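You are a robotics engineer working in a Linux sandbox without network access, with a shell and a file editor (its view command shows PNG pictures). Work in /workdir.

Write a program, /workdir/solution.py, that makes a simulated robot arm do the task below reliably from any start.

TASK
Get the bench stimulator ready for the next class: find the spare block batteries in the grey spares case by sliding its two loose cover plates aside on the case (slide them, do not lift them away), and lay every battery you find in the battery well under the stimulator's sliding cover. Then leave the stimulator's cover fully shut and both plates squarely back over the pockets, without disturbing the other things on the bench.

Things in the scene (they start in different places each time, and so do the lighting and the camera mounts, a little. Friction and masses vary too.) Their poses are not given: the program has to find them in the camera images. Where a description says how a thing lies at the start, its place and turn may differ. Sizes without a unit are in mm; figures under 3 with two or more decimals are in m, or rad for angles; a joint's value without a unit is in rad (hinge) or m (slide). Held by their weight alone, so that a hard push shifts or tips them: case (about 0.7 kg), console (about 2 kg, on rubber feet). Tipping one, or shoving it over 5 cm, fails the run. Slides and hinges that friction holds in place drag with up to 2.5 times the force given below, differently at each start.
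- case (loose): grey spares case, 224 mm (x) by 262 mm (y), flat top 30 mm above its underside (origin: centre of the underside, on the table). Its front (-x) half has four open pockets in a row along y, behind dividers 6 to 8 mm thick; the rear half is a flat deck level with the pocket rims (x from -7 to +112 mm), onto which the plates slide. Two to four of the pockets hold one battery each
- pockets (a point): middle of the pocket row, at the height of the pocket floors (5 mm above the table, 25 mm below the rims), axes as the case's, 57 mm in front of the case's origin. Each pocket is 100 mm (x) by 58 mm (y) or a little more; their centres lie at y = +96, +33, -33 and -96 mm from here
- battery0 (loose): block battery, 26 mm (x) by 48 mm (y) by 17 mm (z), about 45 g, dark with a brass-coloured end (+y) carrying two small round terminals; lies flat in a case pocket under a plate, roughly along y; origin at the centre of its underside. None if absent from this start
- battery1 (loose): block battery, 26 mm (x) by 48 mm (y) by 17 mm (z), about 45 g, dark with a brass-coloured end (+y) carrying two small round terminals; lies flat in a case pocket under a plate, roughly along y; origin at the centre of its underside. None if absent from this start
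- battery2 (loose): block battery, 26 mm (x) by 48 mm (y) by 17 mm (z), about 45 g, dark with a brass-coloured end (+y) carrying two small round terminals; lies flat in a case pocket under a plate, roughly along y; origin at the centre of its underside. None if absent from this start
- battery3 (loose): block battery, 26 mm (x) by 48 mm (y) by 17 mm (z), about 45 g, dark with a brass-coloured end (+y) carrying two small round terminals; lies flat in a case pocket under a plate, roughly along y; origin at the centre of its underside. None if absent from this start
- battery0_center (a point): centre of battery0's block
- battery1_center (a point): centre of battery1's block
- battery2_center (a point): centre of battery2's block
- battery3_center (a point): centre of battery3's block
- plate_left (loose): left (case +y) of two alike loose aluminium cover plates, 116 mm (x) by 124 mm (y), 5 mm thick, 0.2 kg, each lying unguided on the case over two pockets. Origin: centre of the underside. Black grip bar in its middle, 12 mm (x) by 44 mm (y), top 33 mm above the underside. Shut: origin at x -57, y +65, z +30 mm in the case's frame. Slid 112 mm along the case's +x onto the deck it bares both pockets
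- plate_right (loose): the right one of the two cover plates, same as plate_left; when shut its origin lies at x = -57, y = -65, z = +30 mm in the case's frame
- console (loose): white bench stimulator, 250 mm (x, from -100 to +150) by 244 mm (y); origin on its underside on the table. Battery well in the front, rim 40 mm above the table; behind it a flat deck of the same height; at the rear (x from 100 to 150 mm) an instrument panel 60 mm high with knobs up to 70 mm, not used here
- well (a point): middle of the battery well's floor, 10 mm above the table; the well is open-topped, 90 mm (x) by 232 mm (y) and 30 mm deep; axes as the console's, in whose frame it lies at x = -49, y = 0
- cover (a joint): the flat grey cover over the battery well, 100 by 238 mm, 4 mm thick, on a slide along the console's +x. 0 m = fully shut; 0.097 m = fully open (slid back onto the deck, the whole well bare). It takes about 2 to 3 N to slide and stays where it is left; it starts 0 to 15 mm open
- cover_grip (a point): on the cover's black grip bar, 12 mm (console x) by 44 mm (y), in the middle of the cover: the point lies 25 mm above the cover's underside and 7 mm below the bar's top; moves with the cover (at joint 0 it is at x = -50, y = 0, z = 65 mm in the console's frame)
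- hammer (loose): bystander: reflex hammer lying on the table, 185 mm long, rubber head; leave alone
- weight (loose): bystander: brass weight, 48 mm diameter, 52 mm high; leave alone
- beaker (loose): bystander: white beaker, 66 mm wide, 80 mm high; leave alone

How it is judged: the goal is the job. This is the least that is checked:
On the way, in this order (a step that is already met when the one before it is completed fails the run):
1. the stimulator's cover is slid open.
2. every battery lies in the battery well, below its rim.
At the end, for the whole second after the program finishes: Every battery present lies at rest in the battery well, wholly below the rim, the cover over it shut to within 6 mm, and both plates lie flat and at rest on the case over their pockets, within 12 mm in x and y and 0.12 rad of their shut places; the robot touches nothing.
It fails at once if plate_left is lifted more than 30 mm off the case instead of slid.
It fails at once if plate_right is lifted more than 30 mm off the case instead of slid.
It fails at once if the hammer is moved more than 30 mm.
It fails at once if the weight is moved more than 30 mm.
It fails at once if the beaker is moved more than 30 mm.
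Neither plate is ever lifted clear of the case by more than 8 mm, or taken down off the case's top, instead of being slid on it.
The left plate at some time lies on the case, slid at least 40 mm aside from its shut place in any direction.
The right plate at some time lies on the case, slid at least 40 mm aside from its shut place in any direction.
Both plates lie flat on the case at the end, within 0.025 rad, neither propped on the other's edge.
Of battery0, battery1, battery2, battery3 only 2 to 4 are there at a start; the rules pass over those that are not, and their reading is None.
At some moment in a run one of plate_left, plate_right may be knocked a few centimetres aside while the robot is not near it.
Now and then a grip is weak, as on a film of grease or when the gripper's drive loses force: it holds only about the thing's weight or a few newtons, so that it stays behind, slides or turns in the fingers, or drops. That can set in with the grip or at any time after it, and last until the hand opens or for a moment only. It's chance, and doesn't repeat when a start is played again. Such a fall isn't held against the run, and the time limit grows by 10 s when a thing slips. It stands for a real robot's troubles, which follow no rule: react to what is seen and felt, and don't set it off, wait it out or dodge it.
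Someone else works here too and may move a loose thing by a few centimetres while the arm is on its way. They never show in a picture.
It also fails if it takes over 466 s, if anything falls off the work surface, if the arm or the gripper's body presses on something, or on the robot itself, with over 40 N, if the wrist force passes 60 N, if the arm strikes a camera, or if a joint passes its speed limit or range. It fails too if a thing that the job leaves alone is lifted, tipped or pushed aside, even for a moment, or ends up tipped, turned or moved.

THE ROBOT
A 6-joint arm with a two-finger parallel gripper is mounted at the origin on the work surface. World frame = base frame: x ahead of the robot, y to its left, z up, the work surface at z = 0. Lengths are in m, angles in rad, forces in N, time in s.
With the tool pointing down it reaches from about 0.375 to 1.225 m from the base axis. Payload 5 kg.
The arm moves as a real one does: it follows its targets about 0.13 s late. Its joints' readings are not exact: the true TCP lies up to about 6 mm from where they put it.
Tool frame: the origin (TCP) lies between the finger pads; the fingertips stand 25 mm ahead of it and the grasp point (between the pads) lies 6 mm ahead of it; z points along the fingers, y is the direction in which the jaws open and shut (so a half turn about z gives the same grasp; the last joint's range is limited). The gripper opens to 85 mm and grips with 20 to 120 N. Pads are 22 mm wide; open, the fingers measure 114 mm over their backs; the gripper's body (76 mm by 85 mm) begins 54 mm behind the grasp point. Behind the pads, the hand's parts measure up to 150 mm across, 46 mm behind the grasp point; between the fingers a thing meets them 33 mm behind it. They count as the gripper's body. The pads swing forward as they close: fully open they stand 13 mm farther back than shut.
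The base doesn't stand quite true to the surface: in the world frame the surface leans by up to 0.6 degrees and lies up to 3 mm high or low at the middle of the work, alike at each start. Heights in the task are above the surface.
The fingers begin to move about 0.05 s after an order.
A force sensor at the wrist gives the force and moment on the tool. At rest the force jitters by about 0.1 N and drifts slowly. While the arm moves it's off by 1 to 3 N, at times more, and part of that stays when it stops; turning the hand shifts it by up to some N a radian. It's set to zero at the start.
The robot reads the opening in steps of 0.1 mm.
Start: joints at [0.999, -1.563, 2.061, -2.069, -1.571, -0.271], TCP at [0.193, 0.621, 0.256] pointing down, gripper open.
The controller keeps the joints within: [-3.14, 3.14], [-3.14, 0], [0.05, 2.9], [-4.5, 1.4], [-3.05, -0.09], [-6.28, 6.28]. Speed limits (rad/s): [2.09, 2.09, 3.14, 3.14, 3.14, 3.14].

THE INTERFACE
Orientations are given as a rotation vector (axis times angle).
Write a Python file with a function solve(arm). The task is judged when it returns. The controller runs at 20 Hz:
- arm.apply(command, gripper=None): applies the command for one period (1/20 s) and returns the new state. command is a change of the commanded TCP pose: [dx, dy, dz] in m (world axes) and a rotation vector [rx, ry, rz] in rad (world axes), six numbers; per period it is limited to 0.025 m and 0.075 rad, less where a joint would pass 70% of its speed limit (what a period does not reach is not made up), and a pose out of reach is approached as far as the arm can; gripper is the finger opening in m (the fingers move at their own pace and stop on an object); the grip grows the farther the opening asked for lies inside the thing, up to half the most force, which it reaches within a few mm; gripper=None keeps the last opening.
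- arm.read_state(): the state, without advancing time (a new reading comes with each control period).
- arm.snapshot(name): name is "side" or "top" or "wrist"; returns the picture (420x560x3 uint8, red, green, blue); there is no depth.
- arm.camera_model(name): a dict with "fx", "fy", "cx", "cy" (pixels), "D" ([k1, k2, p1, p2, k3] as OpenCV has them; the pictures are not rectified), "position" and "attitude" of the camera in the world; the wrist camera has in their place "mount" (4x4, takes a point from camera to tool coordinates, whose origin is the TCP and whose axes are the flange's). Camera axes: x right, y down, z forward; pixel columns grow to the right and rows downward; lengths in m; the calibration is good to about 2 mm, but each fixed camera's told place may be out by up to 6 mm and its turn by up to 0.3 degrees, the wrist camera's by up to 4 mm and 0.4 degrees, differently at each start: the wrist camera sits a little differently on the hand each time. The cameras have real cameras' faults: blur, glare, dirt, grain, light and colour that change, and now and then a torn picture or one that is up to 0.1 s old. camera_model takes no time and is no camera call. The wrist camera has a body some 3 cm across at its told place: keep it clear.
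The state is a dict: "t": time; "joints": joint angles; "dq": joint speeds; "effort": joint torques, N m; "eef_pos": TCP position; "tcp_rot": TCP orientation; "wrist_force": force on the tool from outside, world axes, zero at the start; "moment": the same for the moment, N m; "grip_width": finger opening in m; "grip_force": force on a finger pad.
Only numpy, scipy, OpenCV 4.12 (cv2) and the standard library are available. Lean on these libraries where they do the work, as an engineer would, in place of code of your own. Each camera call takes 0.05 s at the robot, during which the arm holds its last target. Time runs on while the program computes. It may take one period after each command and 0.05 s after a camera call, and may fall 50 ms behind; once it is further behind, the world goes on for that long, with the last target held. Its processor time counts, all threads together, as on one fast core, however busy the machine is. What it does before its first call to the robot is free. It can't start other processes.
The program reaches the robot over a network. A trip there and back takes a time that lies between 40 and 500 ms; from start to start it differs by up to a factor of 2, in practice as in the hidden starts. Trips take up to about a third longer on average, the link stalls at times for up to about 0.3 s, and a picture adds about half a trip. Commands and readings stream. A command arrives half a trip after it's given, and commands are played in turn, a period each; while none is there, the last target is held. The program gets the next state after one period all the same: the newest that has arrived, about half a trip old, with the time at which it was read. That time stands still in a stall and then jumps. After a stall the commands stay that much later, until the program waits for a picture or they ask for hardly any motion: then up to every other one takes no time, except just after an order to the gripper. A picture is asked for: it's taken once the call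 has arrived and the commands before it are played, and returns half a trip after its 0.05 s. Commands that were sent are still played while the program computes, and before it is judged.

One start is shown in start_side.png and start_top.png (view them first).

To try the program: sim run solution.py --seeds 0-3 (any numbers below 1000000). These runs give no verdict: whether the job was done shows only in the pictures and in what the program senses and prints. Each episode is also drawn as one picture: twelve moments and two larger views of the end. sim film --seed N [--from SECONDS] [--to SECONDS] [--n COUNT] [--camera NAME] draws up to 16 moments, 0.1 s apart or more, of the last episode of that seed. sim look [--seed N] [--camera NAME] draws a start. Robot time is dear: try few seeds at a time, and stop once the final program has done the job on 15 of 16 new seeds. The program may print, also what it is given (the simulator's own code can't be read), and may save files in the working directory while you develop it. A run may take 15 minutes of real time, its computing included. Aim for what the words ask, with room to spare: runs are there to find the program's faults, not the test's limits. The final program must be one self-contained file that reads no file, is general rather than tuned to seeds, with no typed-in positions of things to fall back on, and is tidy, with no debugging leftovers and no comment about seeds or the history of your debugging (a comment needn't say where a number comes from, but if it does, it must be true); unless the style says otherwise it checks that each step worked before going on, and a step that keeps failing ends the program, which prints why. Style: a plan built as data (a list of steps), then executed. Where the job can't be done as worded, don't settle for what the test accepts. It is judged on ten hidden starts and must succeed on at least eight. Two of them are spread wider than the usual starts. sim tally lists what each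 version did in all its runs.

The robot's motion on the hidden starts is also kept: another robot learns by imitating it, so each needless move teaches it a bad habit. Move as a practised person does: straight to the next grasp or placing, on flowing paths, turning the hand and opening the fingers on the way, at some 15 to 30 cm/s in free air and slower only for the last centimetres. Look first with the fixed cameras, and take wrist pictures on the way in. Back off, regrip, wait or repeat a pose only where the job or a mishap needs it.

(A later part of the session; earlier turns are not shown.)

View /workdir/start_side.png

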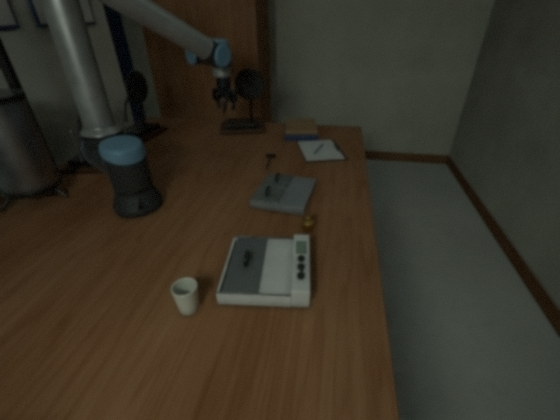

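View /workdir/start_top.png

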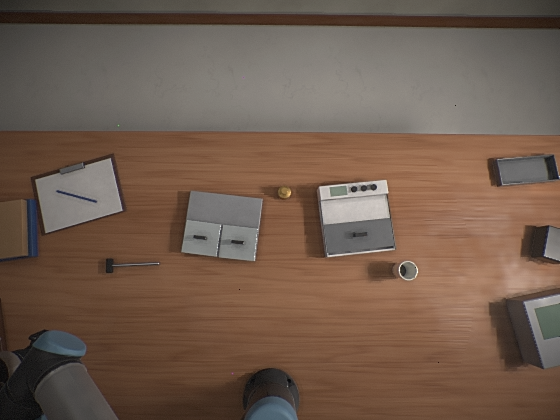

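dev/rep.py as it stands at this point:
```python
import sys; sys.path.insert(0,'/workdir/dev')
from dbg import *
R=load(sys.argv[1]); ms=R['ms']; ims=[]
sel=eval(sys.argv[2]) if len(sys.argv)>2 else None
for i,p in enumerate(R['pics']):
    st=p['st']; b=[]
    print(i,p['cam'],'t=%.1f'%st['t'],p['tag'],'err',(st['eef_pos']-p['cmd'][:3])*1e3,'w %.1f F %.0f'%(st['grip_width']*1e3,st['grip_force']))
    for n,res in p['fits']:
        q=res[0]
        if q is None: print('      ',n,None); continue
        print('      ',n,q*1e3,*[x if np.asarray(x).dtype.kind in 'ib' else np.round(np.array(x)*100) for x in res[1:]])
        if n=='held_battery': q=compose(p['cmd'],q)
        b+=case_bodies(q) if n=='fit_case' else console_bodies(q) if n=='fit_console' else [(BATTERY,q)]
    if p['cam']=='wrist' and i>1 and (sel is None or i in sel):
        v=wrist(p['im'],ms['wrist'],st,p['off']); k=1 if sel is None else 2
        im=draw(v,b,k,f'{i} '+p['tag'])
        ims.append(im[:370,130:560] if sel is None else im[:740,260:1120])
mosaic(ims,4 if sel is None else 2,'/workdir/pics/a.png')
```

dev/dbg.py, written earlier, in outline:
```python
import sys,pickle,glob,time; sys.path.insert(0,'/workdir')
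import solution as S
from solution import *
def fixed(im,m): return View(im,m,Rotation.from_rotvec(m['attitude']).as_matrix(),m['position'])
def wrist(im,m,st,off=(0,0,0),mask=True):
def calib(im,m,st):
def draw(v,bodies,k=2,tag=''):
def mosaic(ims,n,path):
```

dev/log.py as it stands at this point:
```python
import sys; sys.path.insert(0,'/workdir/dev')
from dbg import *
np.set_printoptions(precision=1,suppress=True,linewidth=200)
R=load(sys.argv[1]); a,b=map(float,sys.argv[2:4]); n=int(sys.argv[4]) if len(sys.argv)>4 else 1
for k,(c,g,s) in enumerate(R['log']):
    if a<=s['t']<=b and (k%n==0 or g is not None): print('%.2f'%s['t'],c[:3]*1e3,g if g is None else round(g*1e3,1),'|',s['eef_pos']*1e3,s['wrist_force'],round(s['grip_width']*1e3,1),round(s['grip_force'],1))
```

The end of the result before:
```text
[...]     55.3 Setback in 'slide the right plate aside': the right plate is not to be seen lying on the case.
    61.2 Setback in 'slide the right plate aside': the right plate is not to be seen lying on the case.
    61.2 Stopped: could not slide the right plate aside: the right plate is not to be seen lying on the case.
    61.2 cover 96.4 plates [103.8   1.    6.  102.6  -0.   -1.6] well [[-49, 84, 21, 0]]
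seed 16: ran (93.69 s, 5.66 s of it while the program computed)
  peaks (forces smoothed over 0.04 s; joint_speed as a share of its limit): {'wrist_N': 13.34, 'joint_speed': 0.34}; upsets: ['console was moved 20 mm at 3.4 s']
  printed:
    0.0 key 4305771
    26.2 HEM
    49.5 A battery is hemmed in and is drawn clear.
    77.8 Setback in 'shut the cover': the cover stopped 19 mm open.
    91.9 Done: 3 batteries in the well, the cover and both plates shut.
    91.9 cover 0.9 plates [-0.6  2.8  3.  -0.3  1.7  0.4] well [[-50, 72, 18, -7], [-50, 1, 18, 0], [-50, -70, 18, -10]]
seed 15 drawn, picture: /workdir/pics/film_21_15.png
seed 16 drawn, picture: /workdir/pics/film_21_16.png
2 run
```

```bash
cd /workdir && python3 dev/rep.py 4270849 | tail -50; sim film --seed 15 --from 37.1 --to 38.2 --n 12 --camera top
```

View /workdir/pics/a.png

```text
8 wrist t=31.2 lay the batteries in the well err [0. 0. 0.] w 44.1 F 0
       fallen_battery [ 453.8  297.9   21.4 -161.8   -0.     0. ] 54.0 92.0
9 wrist t=33.6 lay the batteries in the well err [-0. -0. -0.] w 44.1 F 0
       fit_case [ 534.7  322.4    7.5 -137.7   45.6   65.9    2.    45.6  -65.    -1.6] [ 95. 100.  99.] [171  24  88]
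       battery_at [ 454.6  298.5   20.9 -145.6   -0.     0. ] 59.0 97.0
       battery_at [491.3 361.6  20.9 -35.3  -0.   -0.1] 48.0 70.0
       battery_at [ 470.9  233.6   20.9 -322.9    0.    -0. ] 50.0 95.0
10 wrist t=38.5 lay the batteries in the well err [-0.  0. -0.] w 25.5 F 17
       fit_console [ 511.8 -188.     4.   -36.8   96.4] [ 93. 100.] [119  23]
       held_battery [  0.   0. -19.   0.   0.  -0.] False
11 wrist t=43.2 lay the batteries in the well err [-0.  0. -0.] w 44.1 F 0
       fit_case [ 534.5  323.5    8.1 -139.3   45.8   66.    -1.    47.1  -16.6   39.3] [82. 83. 31.] [185  66  86]
       battery_at [ 454.5  299.6   21.6 -141.3   -0.    -0. ] 48.0 98.0
       battery_at [491.  362.3  21.6 -28.7  -0.1  -0. ] 55.0 98.0
12 wrist t=45.2 slide the right plate aside err [-0. -0. -0.] w 36.0 F 0
       fit_case [ 534.8  322.6    7.6 -140.1   46.6   66.     6.6   51.8  -62.1   -1.9] [92. 87. 47.] [211  46  81]
       battery_at [491.3 361.5  21.1 -33.4  -0.1   0. ] 58.0 98.0
       battery_at [ 454.7  298.7   21.1 -135.6   -0.1    0. ] 53.0 98.0
13 wrist t=47.2 slide the right plate aside err [ 0.  0. -0.] w 36.0 F 0
       fit_case [ 533.7  321.6    8.8 -139.    46.7   65.9   10.9   52.2  -66.9   -2.7] [90. 96. 44.] [225  47  88]
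       battery_at [ 453.7  297.5   22.3 -148.9   -0.     0. ] 58.0 97.0
       battery_at [490.1 360.5  22.2 -29.1  -0.    0. ] 55.0 95.0
14 wrist t=49.1 slide the right plate aside err [-0.  0. -0.] w 36.0 F 0
       fit_case [ 533.2  321.     8.7 -139.1   46.8   66.     9.4   52.3  -67.4   -3.2] [92. 98. 45.] [231  57  88]
       battery_at [ 453.1  297.    22.2 -164.6   -0.     0. ] 58.0 93.0
       battery_at [488.8 360.   22.2 -26.5  -0.    0. ] 61.0 87.0
15 wrist t=51.2 slide the right plate aside err [-0. -0. -0.] w 36.0 F 0
       fit_case [ 535.   323.     6.9 -140.    46.3   65.9    7.    51.6  -62.    -4.2] [92. 81. 46.] [209  43  81]
       battery_at [491.5 361.9  20.3 -34.9  -0.1   0. ] 57.0 97.0
       battery_at [ 454.9  298.9   20.3 -130.3   -0.1    0. ] 54.0 96.0
16 wrist t=53.3 slide the right plate aside err [-0.  0. -0.] w 36.0 F 0
       fit_case [ 534.   321.9    8.  -139.2   46.6   65.9   10.4   52.2  -67.    -3.3] [90. 96. 44.] [225  47  88]
       battery_at [ 454.1  297.9   21.5 -146.3   -0.     0. ] 57.0 95.0
       battery_at [490.4 360.9  21.5 -30.7  -0.    0. ] 55.0 95.0
17 wrist t=55.3 slide the right plate aside err [-0. -0. -0.] w 36.0 F 0
       fit_case [ 533.3  321.     8.3 -139.1   46.8   66.     7.    52.4  -67.6   -3.9] [90. 96. 45.] [231  57  88]
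       battery_at [ 453.2  297.3   21.8 -157.7   -0.     0. ] 58.0 93.0
       battery_at [488.5 360.2  21.8 -22.3  -0.    0.1] 60.0 84.0
18 wrist t=57.4 slide the right plate aside err [-0. -0. -0.] w 36.0 F 0
       fit_case [ 534.9  322.8    7.2 -140.2   46.4   66.     6.8   51.6  -66.1   -2.4] [91. 81. 36.] [211  43  80]
       battery_at [491.4 361.8  20.6 -33.1  -0.1   0. ] 57.0 97.0
       battery_at [ 454.8  298.9   20.6 -132.7   -0.1    0. ] 54.0 98.0
19 wrist t=59.4 slide the right plate aside err [-0.  0. -0.] w 36.0 F 0
       fit_case [ 533.9  321.8    8.2 -139.    46.7   65.9    9.2   52.1  -67.    -2.3] [89. 96. 44.] [225  47  88]
       battery_at [ 453.9  297.8   21.7 -148.9   -0.     0. ] 58.0 96.0
       battery_at [490.3 360.8  21.7 -31.3  -0.    0. ] 56.0 96.0
20 wrist t=61.2 slide the right plate aside err [ 0.  0. -0.] w 36.0 F 0
       fit_case [ 533.2  320.9    8.5 -139.1   46.8   66.     6.    52.4  -67.6   -3.6] [89. 96. 45.] [231  57  88]
       battery_at [ 453.1  297.2   22.  -156.4   -0.     0. ] 57.0 92.0
       battery_at [488.7 360.1  22.  -14.9  -0.    0.1] 61.0 84.0
picture: /workdir/pics/part_6_15.png
```

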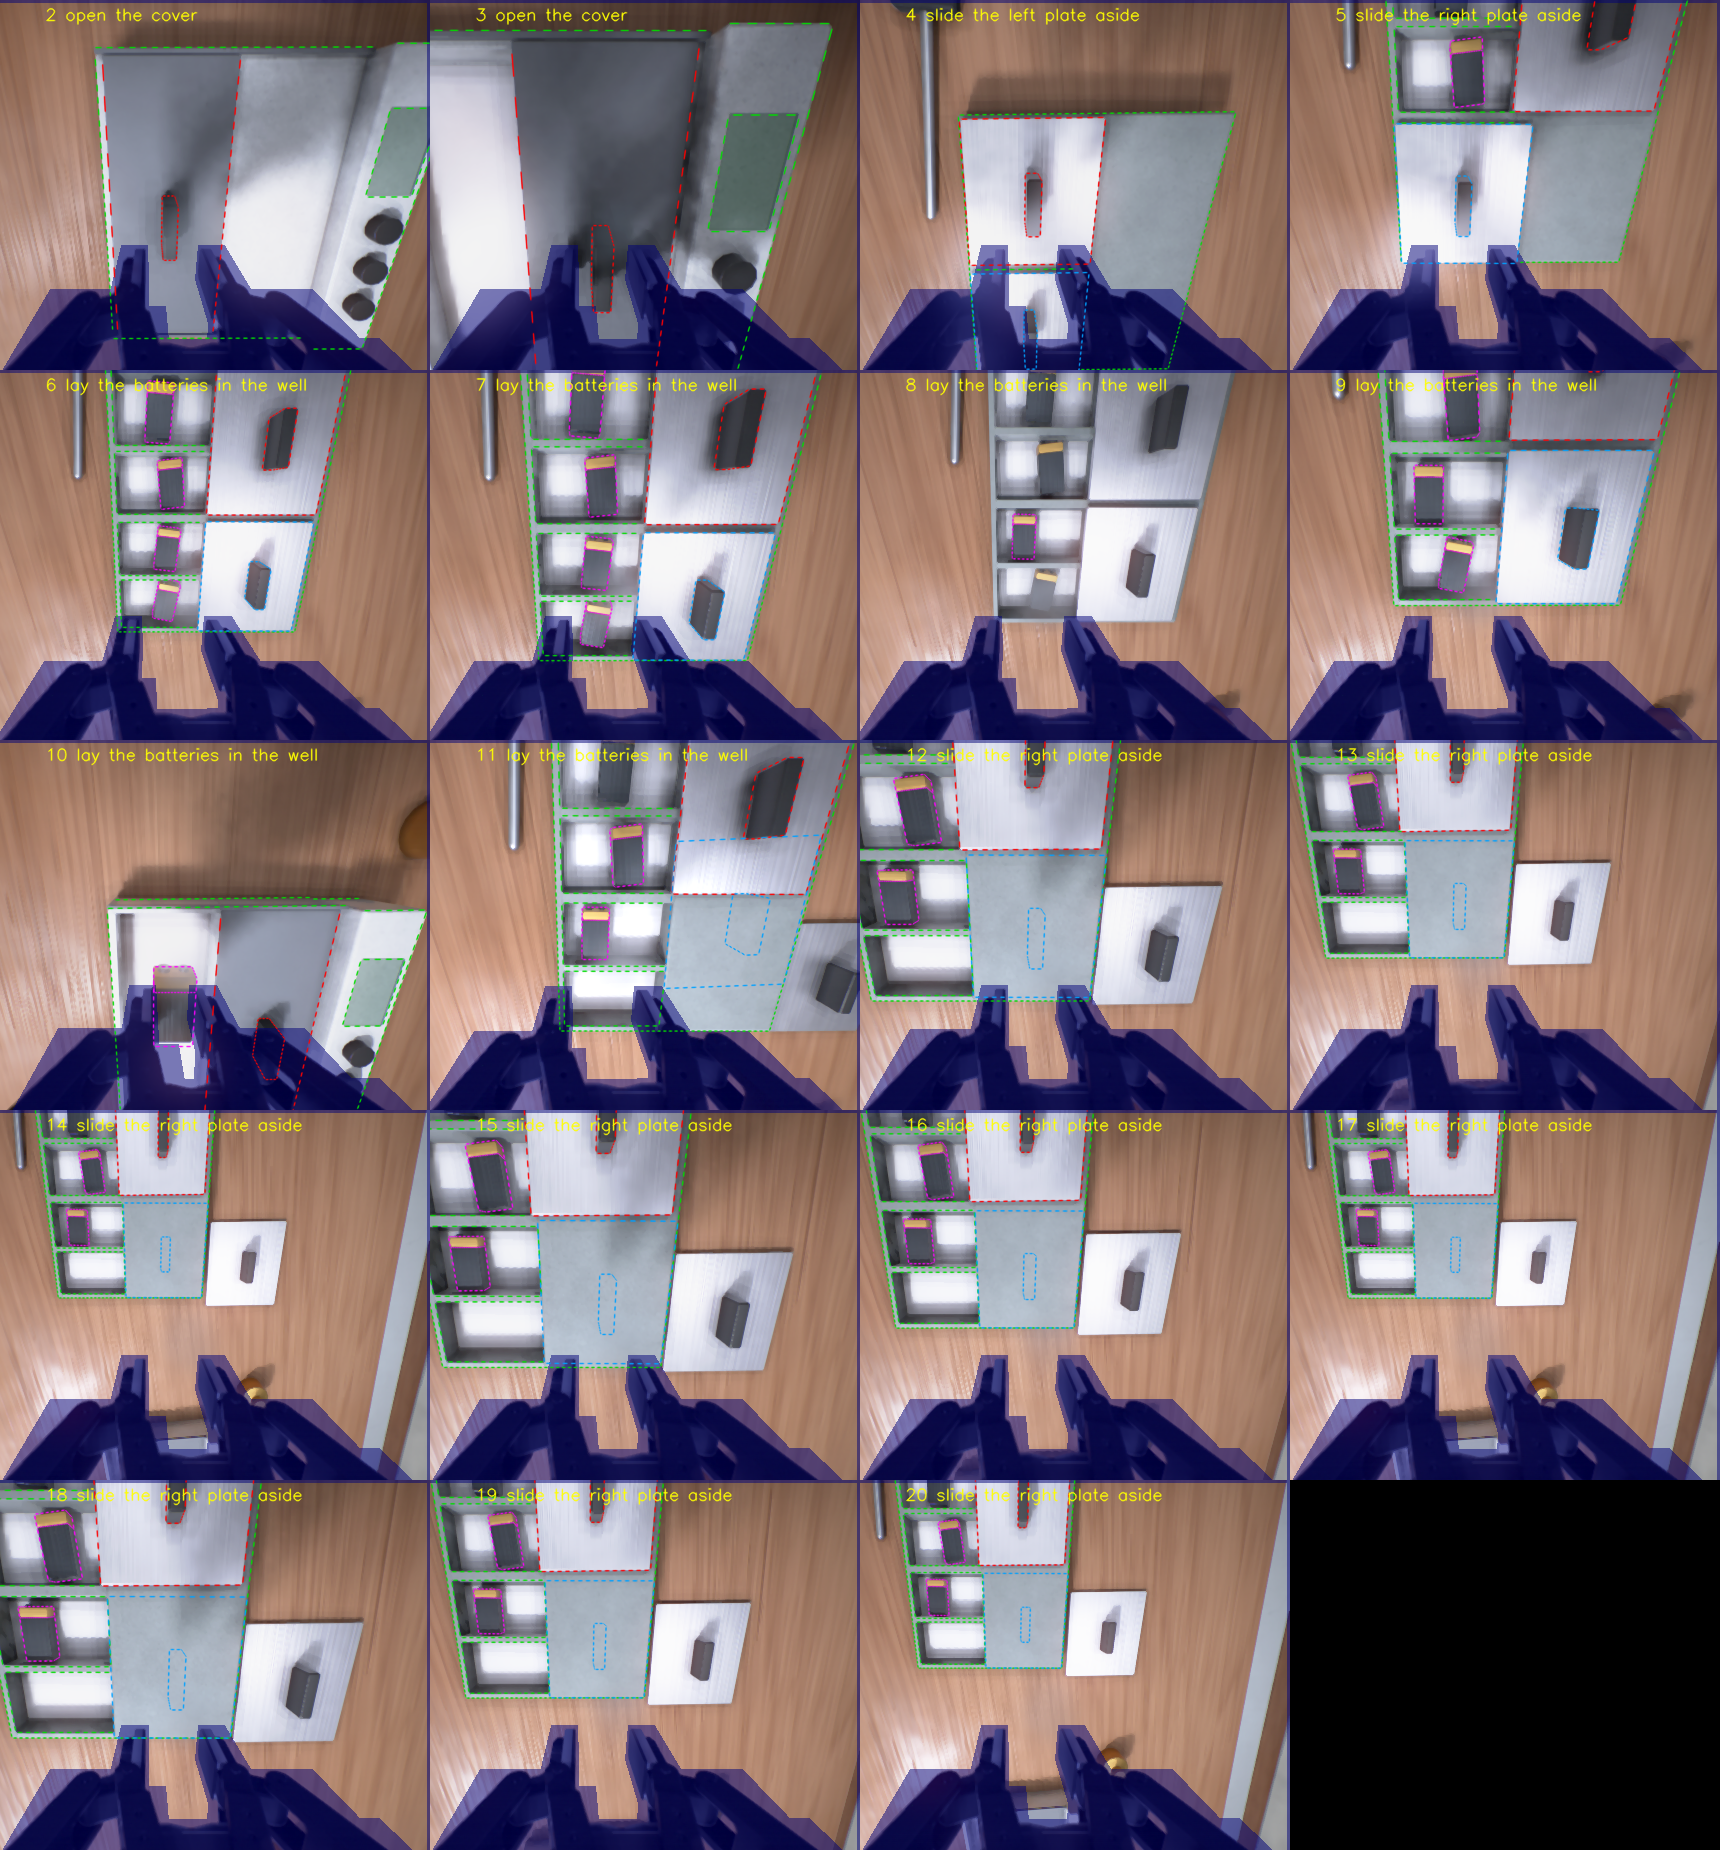

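View /workdir/pics/part_6_15.png

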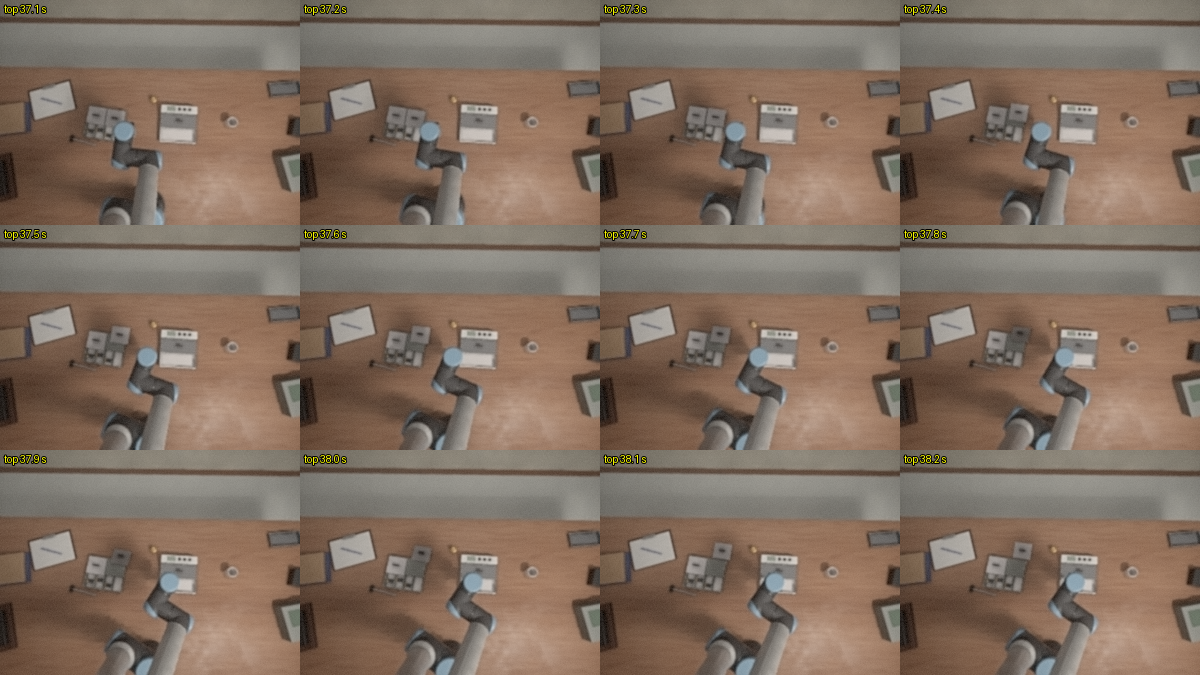

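```bash
cd /workdir && python3 - <<'E'
import sys; sys.path.insert(0,'/workdir/dev')
from dbg import *
R=load('4270849'); ims=[]
for i,y in ((1,.007),(8,.007),(8,.011),(12,.007)):
    p=R['pics'][i]; v=wrist(p['im'],R['ms']['wrist'],p['st'],R['pics'][3]['off'],mask=False)
    w=p['st']['grip_width']; xs=np.arange(-.075,.075,.0002); zs=np.arange(.05,-.035,-.0002)
    P=np.stack(np.broadcast_arrays(xs[None,:],y,zs[:,None]),-1)
    im=cv2.remap(p['im'][...,::-1].copy(),np.float32(v.project(to_world(v.hand,P))),None,cv2.INTER_CUBIC)
    im=np.uint8(255*(im/255.)**.55)
    f=lambda x,z:(int((x+.075)/.0002),int((.05-z)/.0002))
    tip=-tip_reach(w)
    for s in(-1,1):
        for d in (0,.008,.0145): cv2.line(im,f(s*(w/2+d),tip),f(s*(w/2+d),tip+.04),(0,255,0),1)
    for h in (0,.006,.0265): cv2.line(im,f(-.075,tip+h),f(.075,tip+h),(0,0,255),1)
    ims.append(im)
mosaic(ims,2,'pics/a.png')
E
```

View /workdir/pics/a.png

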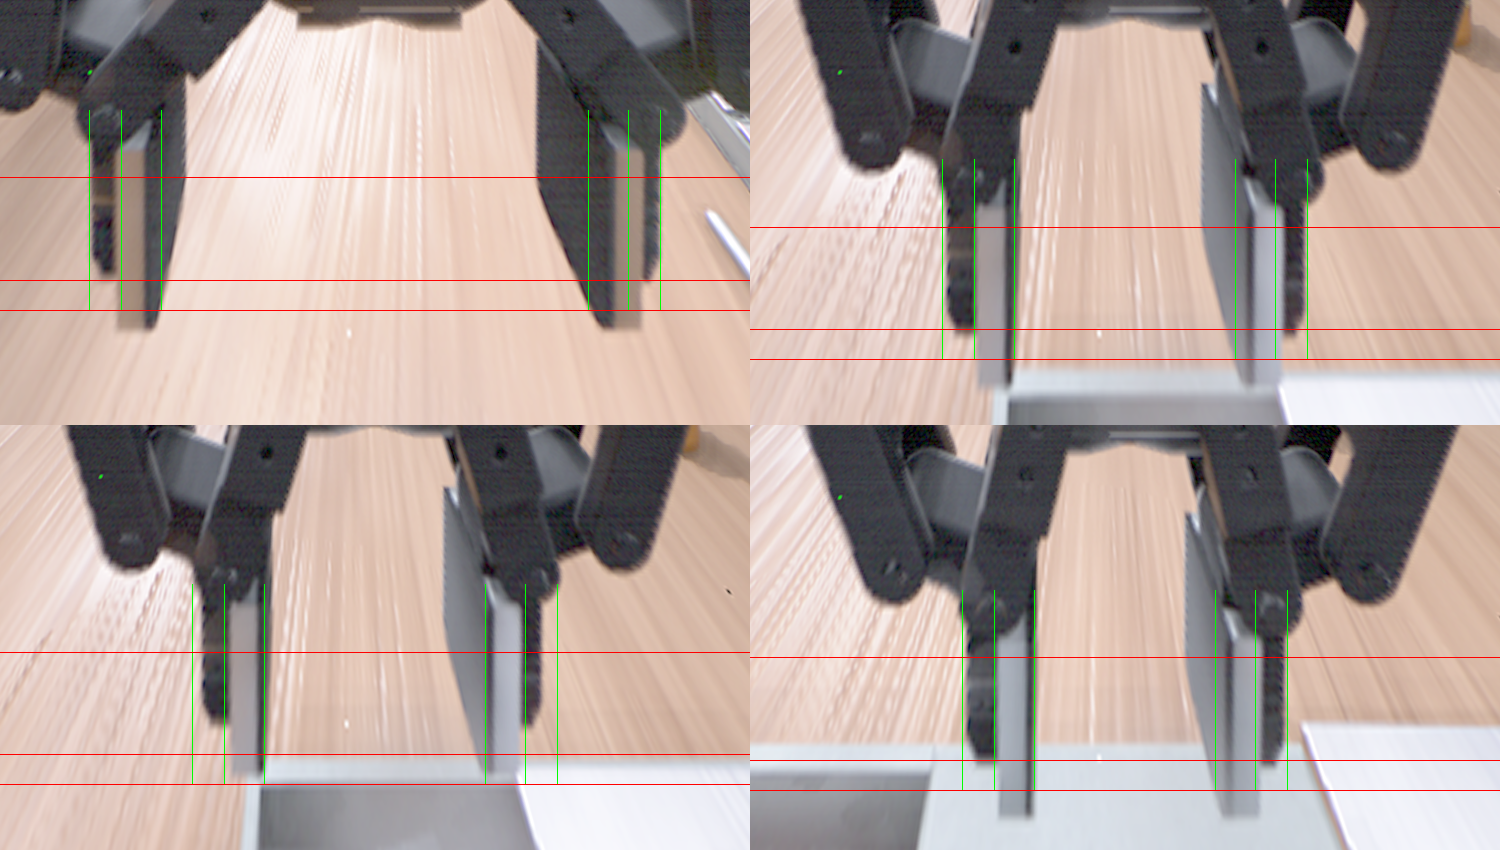

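```bash
cd /workdir && python3 dev/rep.py 4305771 | cut -c1-150 | tail -62; python3 dev/log.py 4305771 73.5 78 2
```

View /workdir/pics/a.png

```text
3 wrist t=8.3 open the cover err [ 0. -0.  0.] w 36.0 F 0
       fit_console [482.1 134.2   5.9 106.9  96.5] [100.  69.] [103  58]
4 wrist t=11.2 slide the left plate aside err [ 0.  0. -0.] w 36.0 F 0
       fit_case [ 515.4 -290.8    3.1  -49.5  -55.4   63.9   -9.8  -55.8  -65.     8.3] [ 97.  95. 100.] [69 80 22]
5 wrist t=16.4 slide the right plate aside err [0. 0. 0.] w 36.0 F 0
       fit_case [ 513.5 -290.6    4.3  -47.5   48.6   65.2   -1.7  -54.3  -64.5    4.2] [90. 79. 91.] [117  47  80]
6 wrist t=21.2 lay the batteries in the well err [ 0. -0.  0.] w 44.1 F 0
       fit_case [ 512.5 -290.1    5.2  -48.1   48.8   64.8   -4.9   47.2  -65.7   -0.7] [ 92. 100.  87.] [212  73  83]
       battery_at [ 453.7 -384.2   18.7   67.4    0.    -0. ] 44.0 93.0
       battery_at [ 452.  -321.    18.7   36.1   -0.     0. ] 39.0 98.0
       battery_at [ 453.9 -192.3   18.7  137.8   -0.    -0. ] 51.0 86.0
7 wrist t=23.1 lay the batteries in the well err [ 0. -0.  0.] w 44.1 F 0
       fit_case [ 513.6 -290.5    4.5  -48.1   48.5   65.    -5.4   47.4  -65.6   10. ] [90. 84. 99.] [192  70  76]
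       battery_at [ 453.7 -384.7   18.    24.6    0.    -0. ] 52.0 99.0
       battery_at [ 452.9 -321.1   18.    37.9   -0.    -0. ] 45.0 99.0
       battery_at [ 455.1 -192.7   18.   127.5   -0.    -0.1] 46.0 92.0
8 wrist t=28.1 lay the batteries in the well err [0. 0. 0.] w 44.1 F 0
       fallen_battery [ 425.5 -316.3   18.   -52.1   -0.    -0. ] 45.0 90.0
9 wrist t=30.2 lay the batteries in the well err [-0.  0. -0.] w 44.1 F 0
       fit_case [ 513.5 -290.9    4.5  -47.7   48.7   64.8   -9.3   46.8  -66.     3.5] [89. 97. 94.] [176  29  88]
       battery_at [ 453.6 -385.    18.    29.    -0.     0. ] 48.0 97.0
       battery_at [ 425.8 -316.6   18.   -49.2   -0.     0. ] 45.0 100.0
10 wrist t=35.5 lay the batteries in the well err [-0. -0. -0.] w 25.5 F 16
       fit_console [481.2 138.2   7.  101.6  97.8] [65. 68.] [121  38]
       held_battery [  0.   0. -19.   0.  -0.   0.] False
11 wrist t=40.1 lay the batteries in the well err [-0.  0. -0.] w 44.1 F 0
       fit_case [ 513.8 -290.6    4.8  -48.8   48.9   64.1    1.2   46.6  -66.     6.9] [ 89. 100. 100.] [133  76   6]
       battery_at [ 455.1 -192.7   18.3  147.1   -0.     0. ] 40.0 95.0
       battery_at [ 431.1 -318.1   18.3  252.8   -0.    -0. ] 30.0 84.0
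12 wrist t=44.6 lay the batteries in the well err [-0.  -0.2 -0. ] w 25.5 F 17
       fit_console [481.6 134.6   6.6 104.9  97. ] [99. 72.] [89 67]
       battery_at [425.  202.5  25.  100.5  -0.    0. ] 62.0 97.0
       held_battery [  0.   0. -19.   0.  -0.   0.] False
13 wrist t=49.5 lay the batteries in the well err [-0.  0. -0.] w 44.1 F 0
       fit_case [ 513.4 -291.9    4.5  -48.6   48.5   64.7   -5.6   47.6  -65.7    5.2] [90. 74. 84.] [182  69  70]
       battery_at [ 424.8 -317.6   18.   -80.2   -0.     0. ] 50.0 100.0
14 wrist t=54.9 lay the batteries in the well err [ 0.  0. -0.] w 0.0 F 0
15 wrist t=60.3 lay the batteries in the well err [ 0.2 -0.3  0.3] w 0.0 F 2
16 wrist t=64.3 lay the batteries in the well err [ 0.  0. -0.] w 44.1 F 0
       fallen_battery [ 453.6 -316.5   18.   -66.1    0.     0. ] 58.0 89.0
17 wrist t=66.1 lay the batteries in the well err [-0.  0.  0.] w 44.1 F 0
       fit_case [ 513.7 -290.3    4.   -48.1   48.4   64.9   -5.5   47.5  -65.7    5.8] [90. 89. 99.] [189  70  67]
       battery_at [ 453.7 -316.4   17.5  -56.3   -0.    -0. ] 54.0 94.0
18 wrist t=70.9 lay the batteries in the well err [-0.  0. -0.] w 25.5 F 17
       fit_console [481.5 134.7   6.2 102.8  96.6] [100.  64.] [63 69]
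       battery_at [432.2 131.7  24.7  85.   -0.    0. ] 59.0 85.0
       held_battery [  0.   0. -19.  -0.  -0.  -0.] False
19 wrist t=74.1 shut the cover err [-0. -0. -0.] w 36.0 F 0
       fit_console [482.1 135.7   6.3 100.9  96.6] [100.  51.] [101  71]
       battery_at [425.5 201.9  24.7  94.2   0.1   0. ] 62.0 97.0
       battery_at [432.5 132.1  24.7 101.1   0.    0. ] 60.0 93.0
       battery_at [439.7  61.   24.8  90.9   0.   -0. ] 46.0 94.0
20 wrist t=77.8 shut the cover err [ 0.  0. -0.] w 36.0 F 0
       fit_console [463.2 131.7   6.1 104.1  19.3] [50. 77.] [46 60]
21 wrist t=79.5 shut the cover err [ 0.  0. -0.] w 36.0 F 0
       fit_console [481.3 133.    6.9 104.6   0.9] [86. 78.] [124  76]
22 wrist t=82.1 slide the left plate back err [ 0.  0. -0.] w 36.0 F 0
       fit_case [ 514.6 -290.5    4.2  -49.2   49.    64.2   -2.2   47.5  -65.6    0.7] [93. 90. 95.] [187  79  19]
23 wrist t=87.3 slide the right plate back err [ 0.  0. -0.] w 36.0 F 0
       fit_case [ 514.3 -290.2    4.   -49.3  -56.2   66.2    7.8   47.4  -65.8    0.4] [99. 89. 92.] [152  46  80]
24 wrist t=91.9 check the plates err [ 0. -0. -0.] w 36.0 F 0
       fit_case [ 514.7 -291.1    3.8  -50.6  -57.6   67.8    3.   -57.3  -63.3    0.4] [ 83. 100.  85.] [78 72 81]
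74.26 [-0.   0.3 -0.3] None | [532.3  94.7 156.2] [0.  0.2 0.1] 36.0 0.0
74.39 [-0.2  2.5 -2.3] None | [532.3  94.7 156.2] [-0.   0.1 -0.1] 36.0 0.0
74.47 [-0.4  5.2 -4.8] None | [532.3  94.7 156.2] [0. 0. 0.] 36.0 0.0
74.58 [-0.5  5.9 -5.4] None | [532.3  94.7 156.2] [-0.   0.1  0. ] 36.0 0.0
74.67 [-0.5  5.9 -5.4] None | [532.3  94.7 156.2] [0.1 0.  0. ] 36.0 0.0
74.78 [-0.3  3.3 -6.8] None | [532.3  94.8 156.2] [-0.1 -0.2  0.1] 36.0 0.0
74.88 [ 0.   0.  -5.2] None | [532.3  96.7 154.5] [ 0.1 -0.6  0.9] 36.0 0.0
74.98 [ 0.   0.  -3.1] None | [531.9 102.8 149. ] [ 0.3 -0.   1.1] 36.0 0.0
75.08 [ 0.   0.  -2.7] None | [531.1 112.7 139.8] [0.5 1.4 1.1] 36.0 0.0
75.18 [ 0.   0.  -0.9] None | [530.  124.1 129.3] [ 0.6  0.3 -0.6] 36.0 0.0
75.28 [0. 0. 0.] None | [529.2 134.3 117.7] [0.1 1.3 0.4] 36.0 0.0
75.35 [0. 0. 0.] 14.0 | [528.8 138.1 109.2] [-0.5  0.3 -0.5] 36.0 0.0
75.45 [0. 0. 0.] None | [528.4 140.   98.5] [ 1.7 -0.  -0.7] 36.0 0.0
75.52 [0. 0. 0.] None | [528.3 140.3  93.7] [ 0.6  0.  -1. ] 36.0 0.0
75.62 [-0.4 -0.  -0. ] None | [528.5 140.4  88.3] [-0.5  0.  -0.7] 36.0 0.0
75.74 [-3.3 -0.3 -0.1] None | [528.4 140.4  83.6] [0.2 0.2 0.2] 36.0 0.0
75.87 [-6.2 -0.6 -0.2] None | [528.4 140.4  82.4] [-0.1  0.2 -0. ] 34.6 0.0
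75.97 [-6.5 -0.7 -0.2] None | [528.5 140.4  82.3] [ 0.3  0.2 -0. ] 20.2 0.0
76.07 [-6.5 -0.7 -0.2] None | [528.5 140.4  82.3] [0.1 0.2 0.2] 14.0 0.0
76.17 [-6.5 -0.7 -0.2] None | [528.5 140.4  82.3] [0.2 0.3 0.1] 14.0 0.0
76.28 [-6.5 -0.7 -0.2] None | [527.7 140.3  82.3] [0.9 0.4 0.2] 14.0 0.0
76.36 [-6.4 -0.6 -0.2] None | [524.1 139.9  82.2] [ 3.8  0.7 -2.4] 14.0 1.7
76.46 [-4.4 -0.4 -0.1] None | [515.  138.9  82.1] [4.3 1.8 1. ] 14.0 1.7
76.57 [-2.4 -0.2 -0.1] None | [502.1 137.6  81.9] [3.8 0.2 4.5] 14.0 1.7
76.63 [-0.4 -0.  -0. ] None | [493.7 136.7  81.7] [ 4.3 -0.2  4.1] 14.0 1.7
76.71 [0. 0. 0.] None | [484.  135.7  81.4] [3.4 1.  4.2] 14.0 1.7
76.88 [0. 0. 0.] 36.0 | [462.5 133.6  80.8] [ 4.3 -0.   3.1] 14.0 1.7
76.98 [0. 0. 0.] None | [449.  132.2  80.3] [3.1 0.9 3.9] 14.0 1.7
77.08 [0. 0. 0.] None | [439.2 131.3  80. ] [ 2.7 -0.3  3.1] 14.0 1.6
77.80 [0.  0.  0.4] None | [429.9 130.4  79.3] [0.2 0.3 0.1] 36.0 0.0
77.90 [0.  0.  3.4] None | [429.9 130.4  79.3] [0.2 0.2 0.1] 36.0 0.0
```

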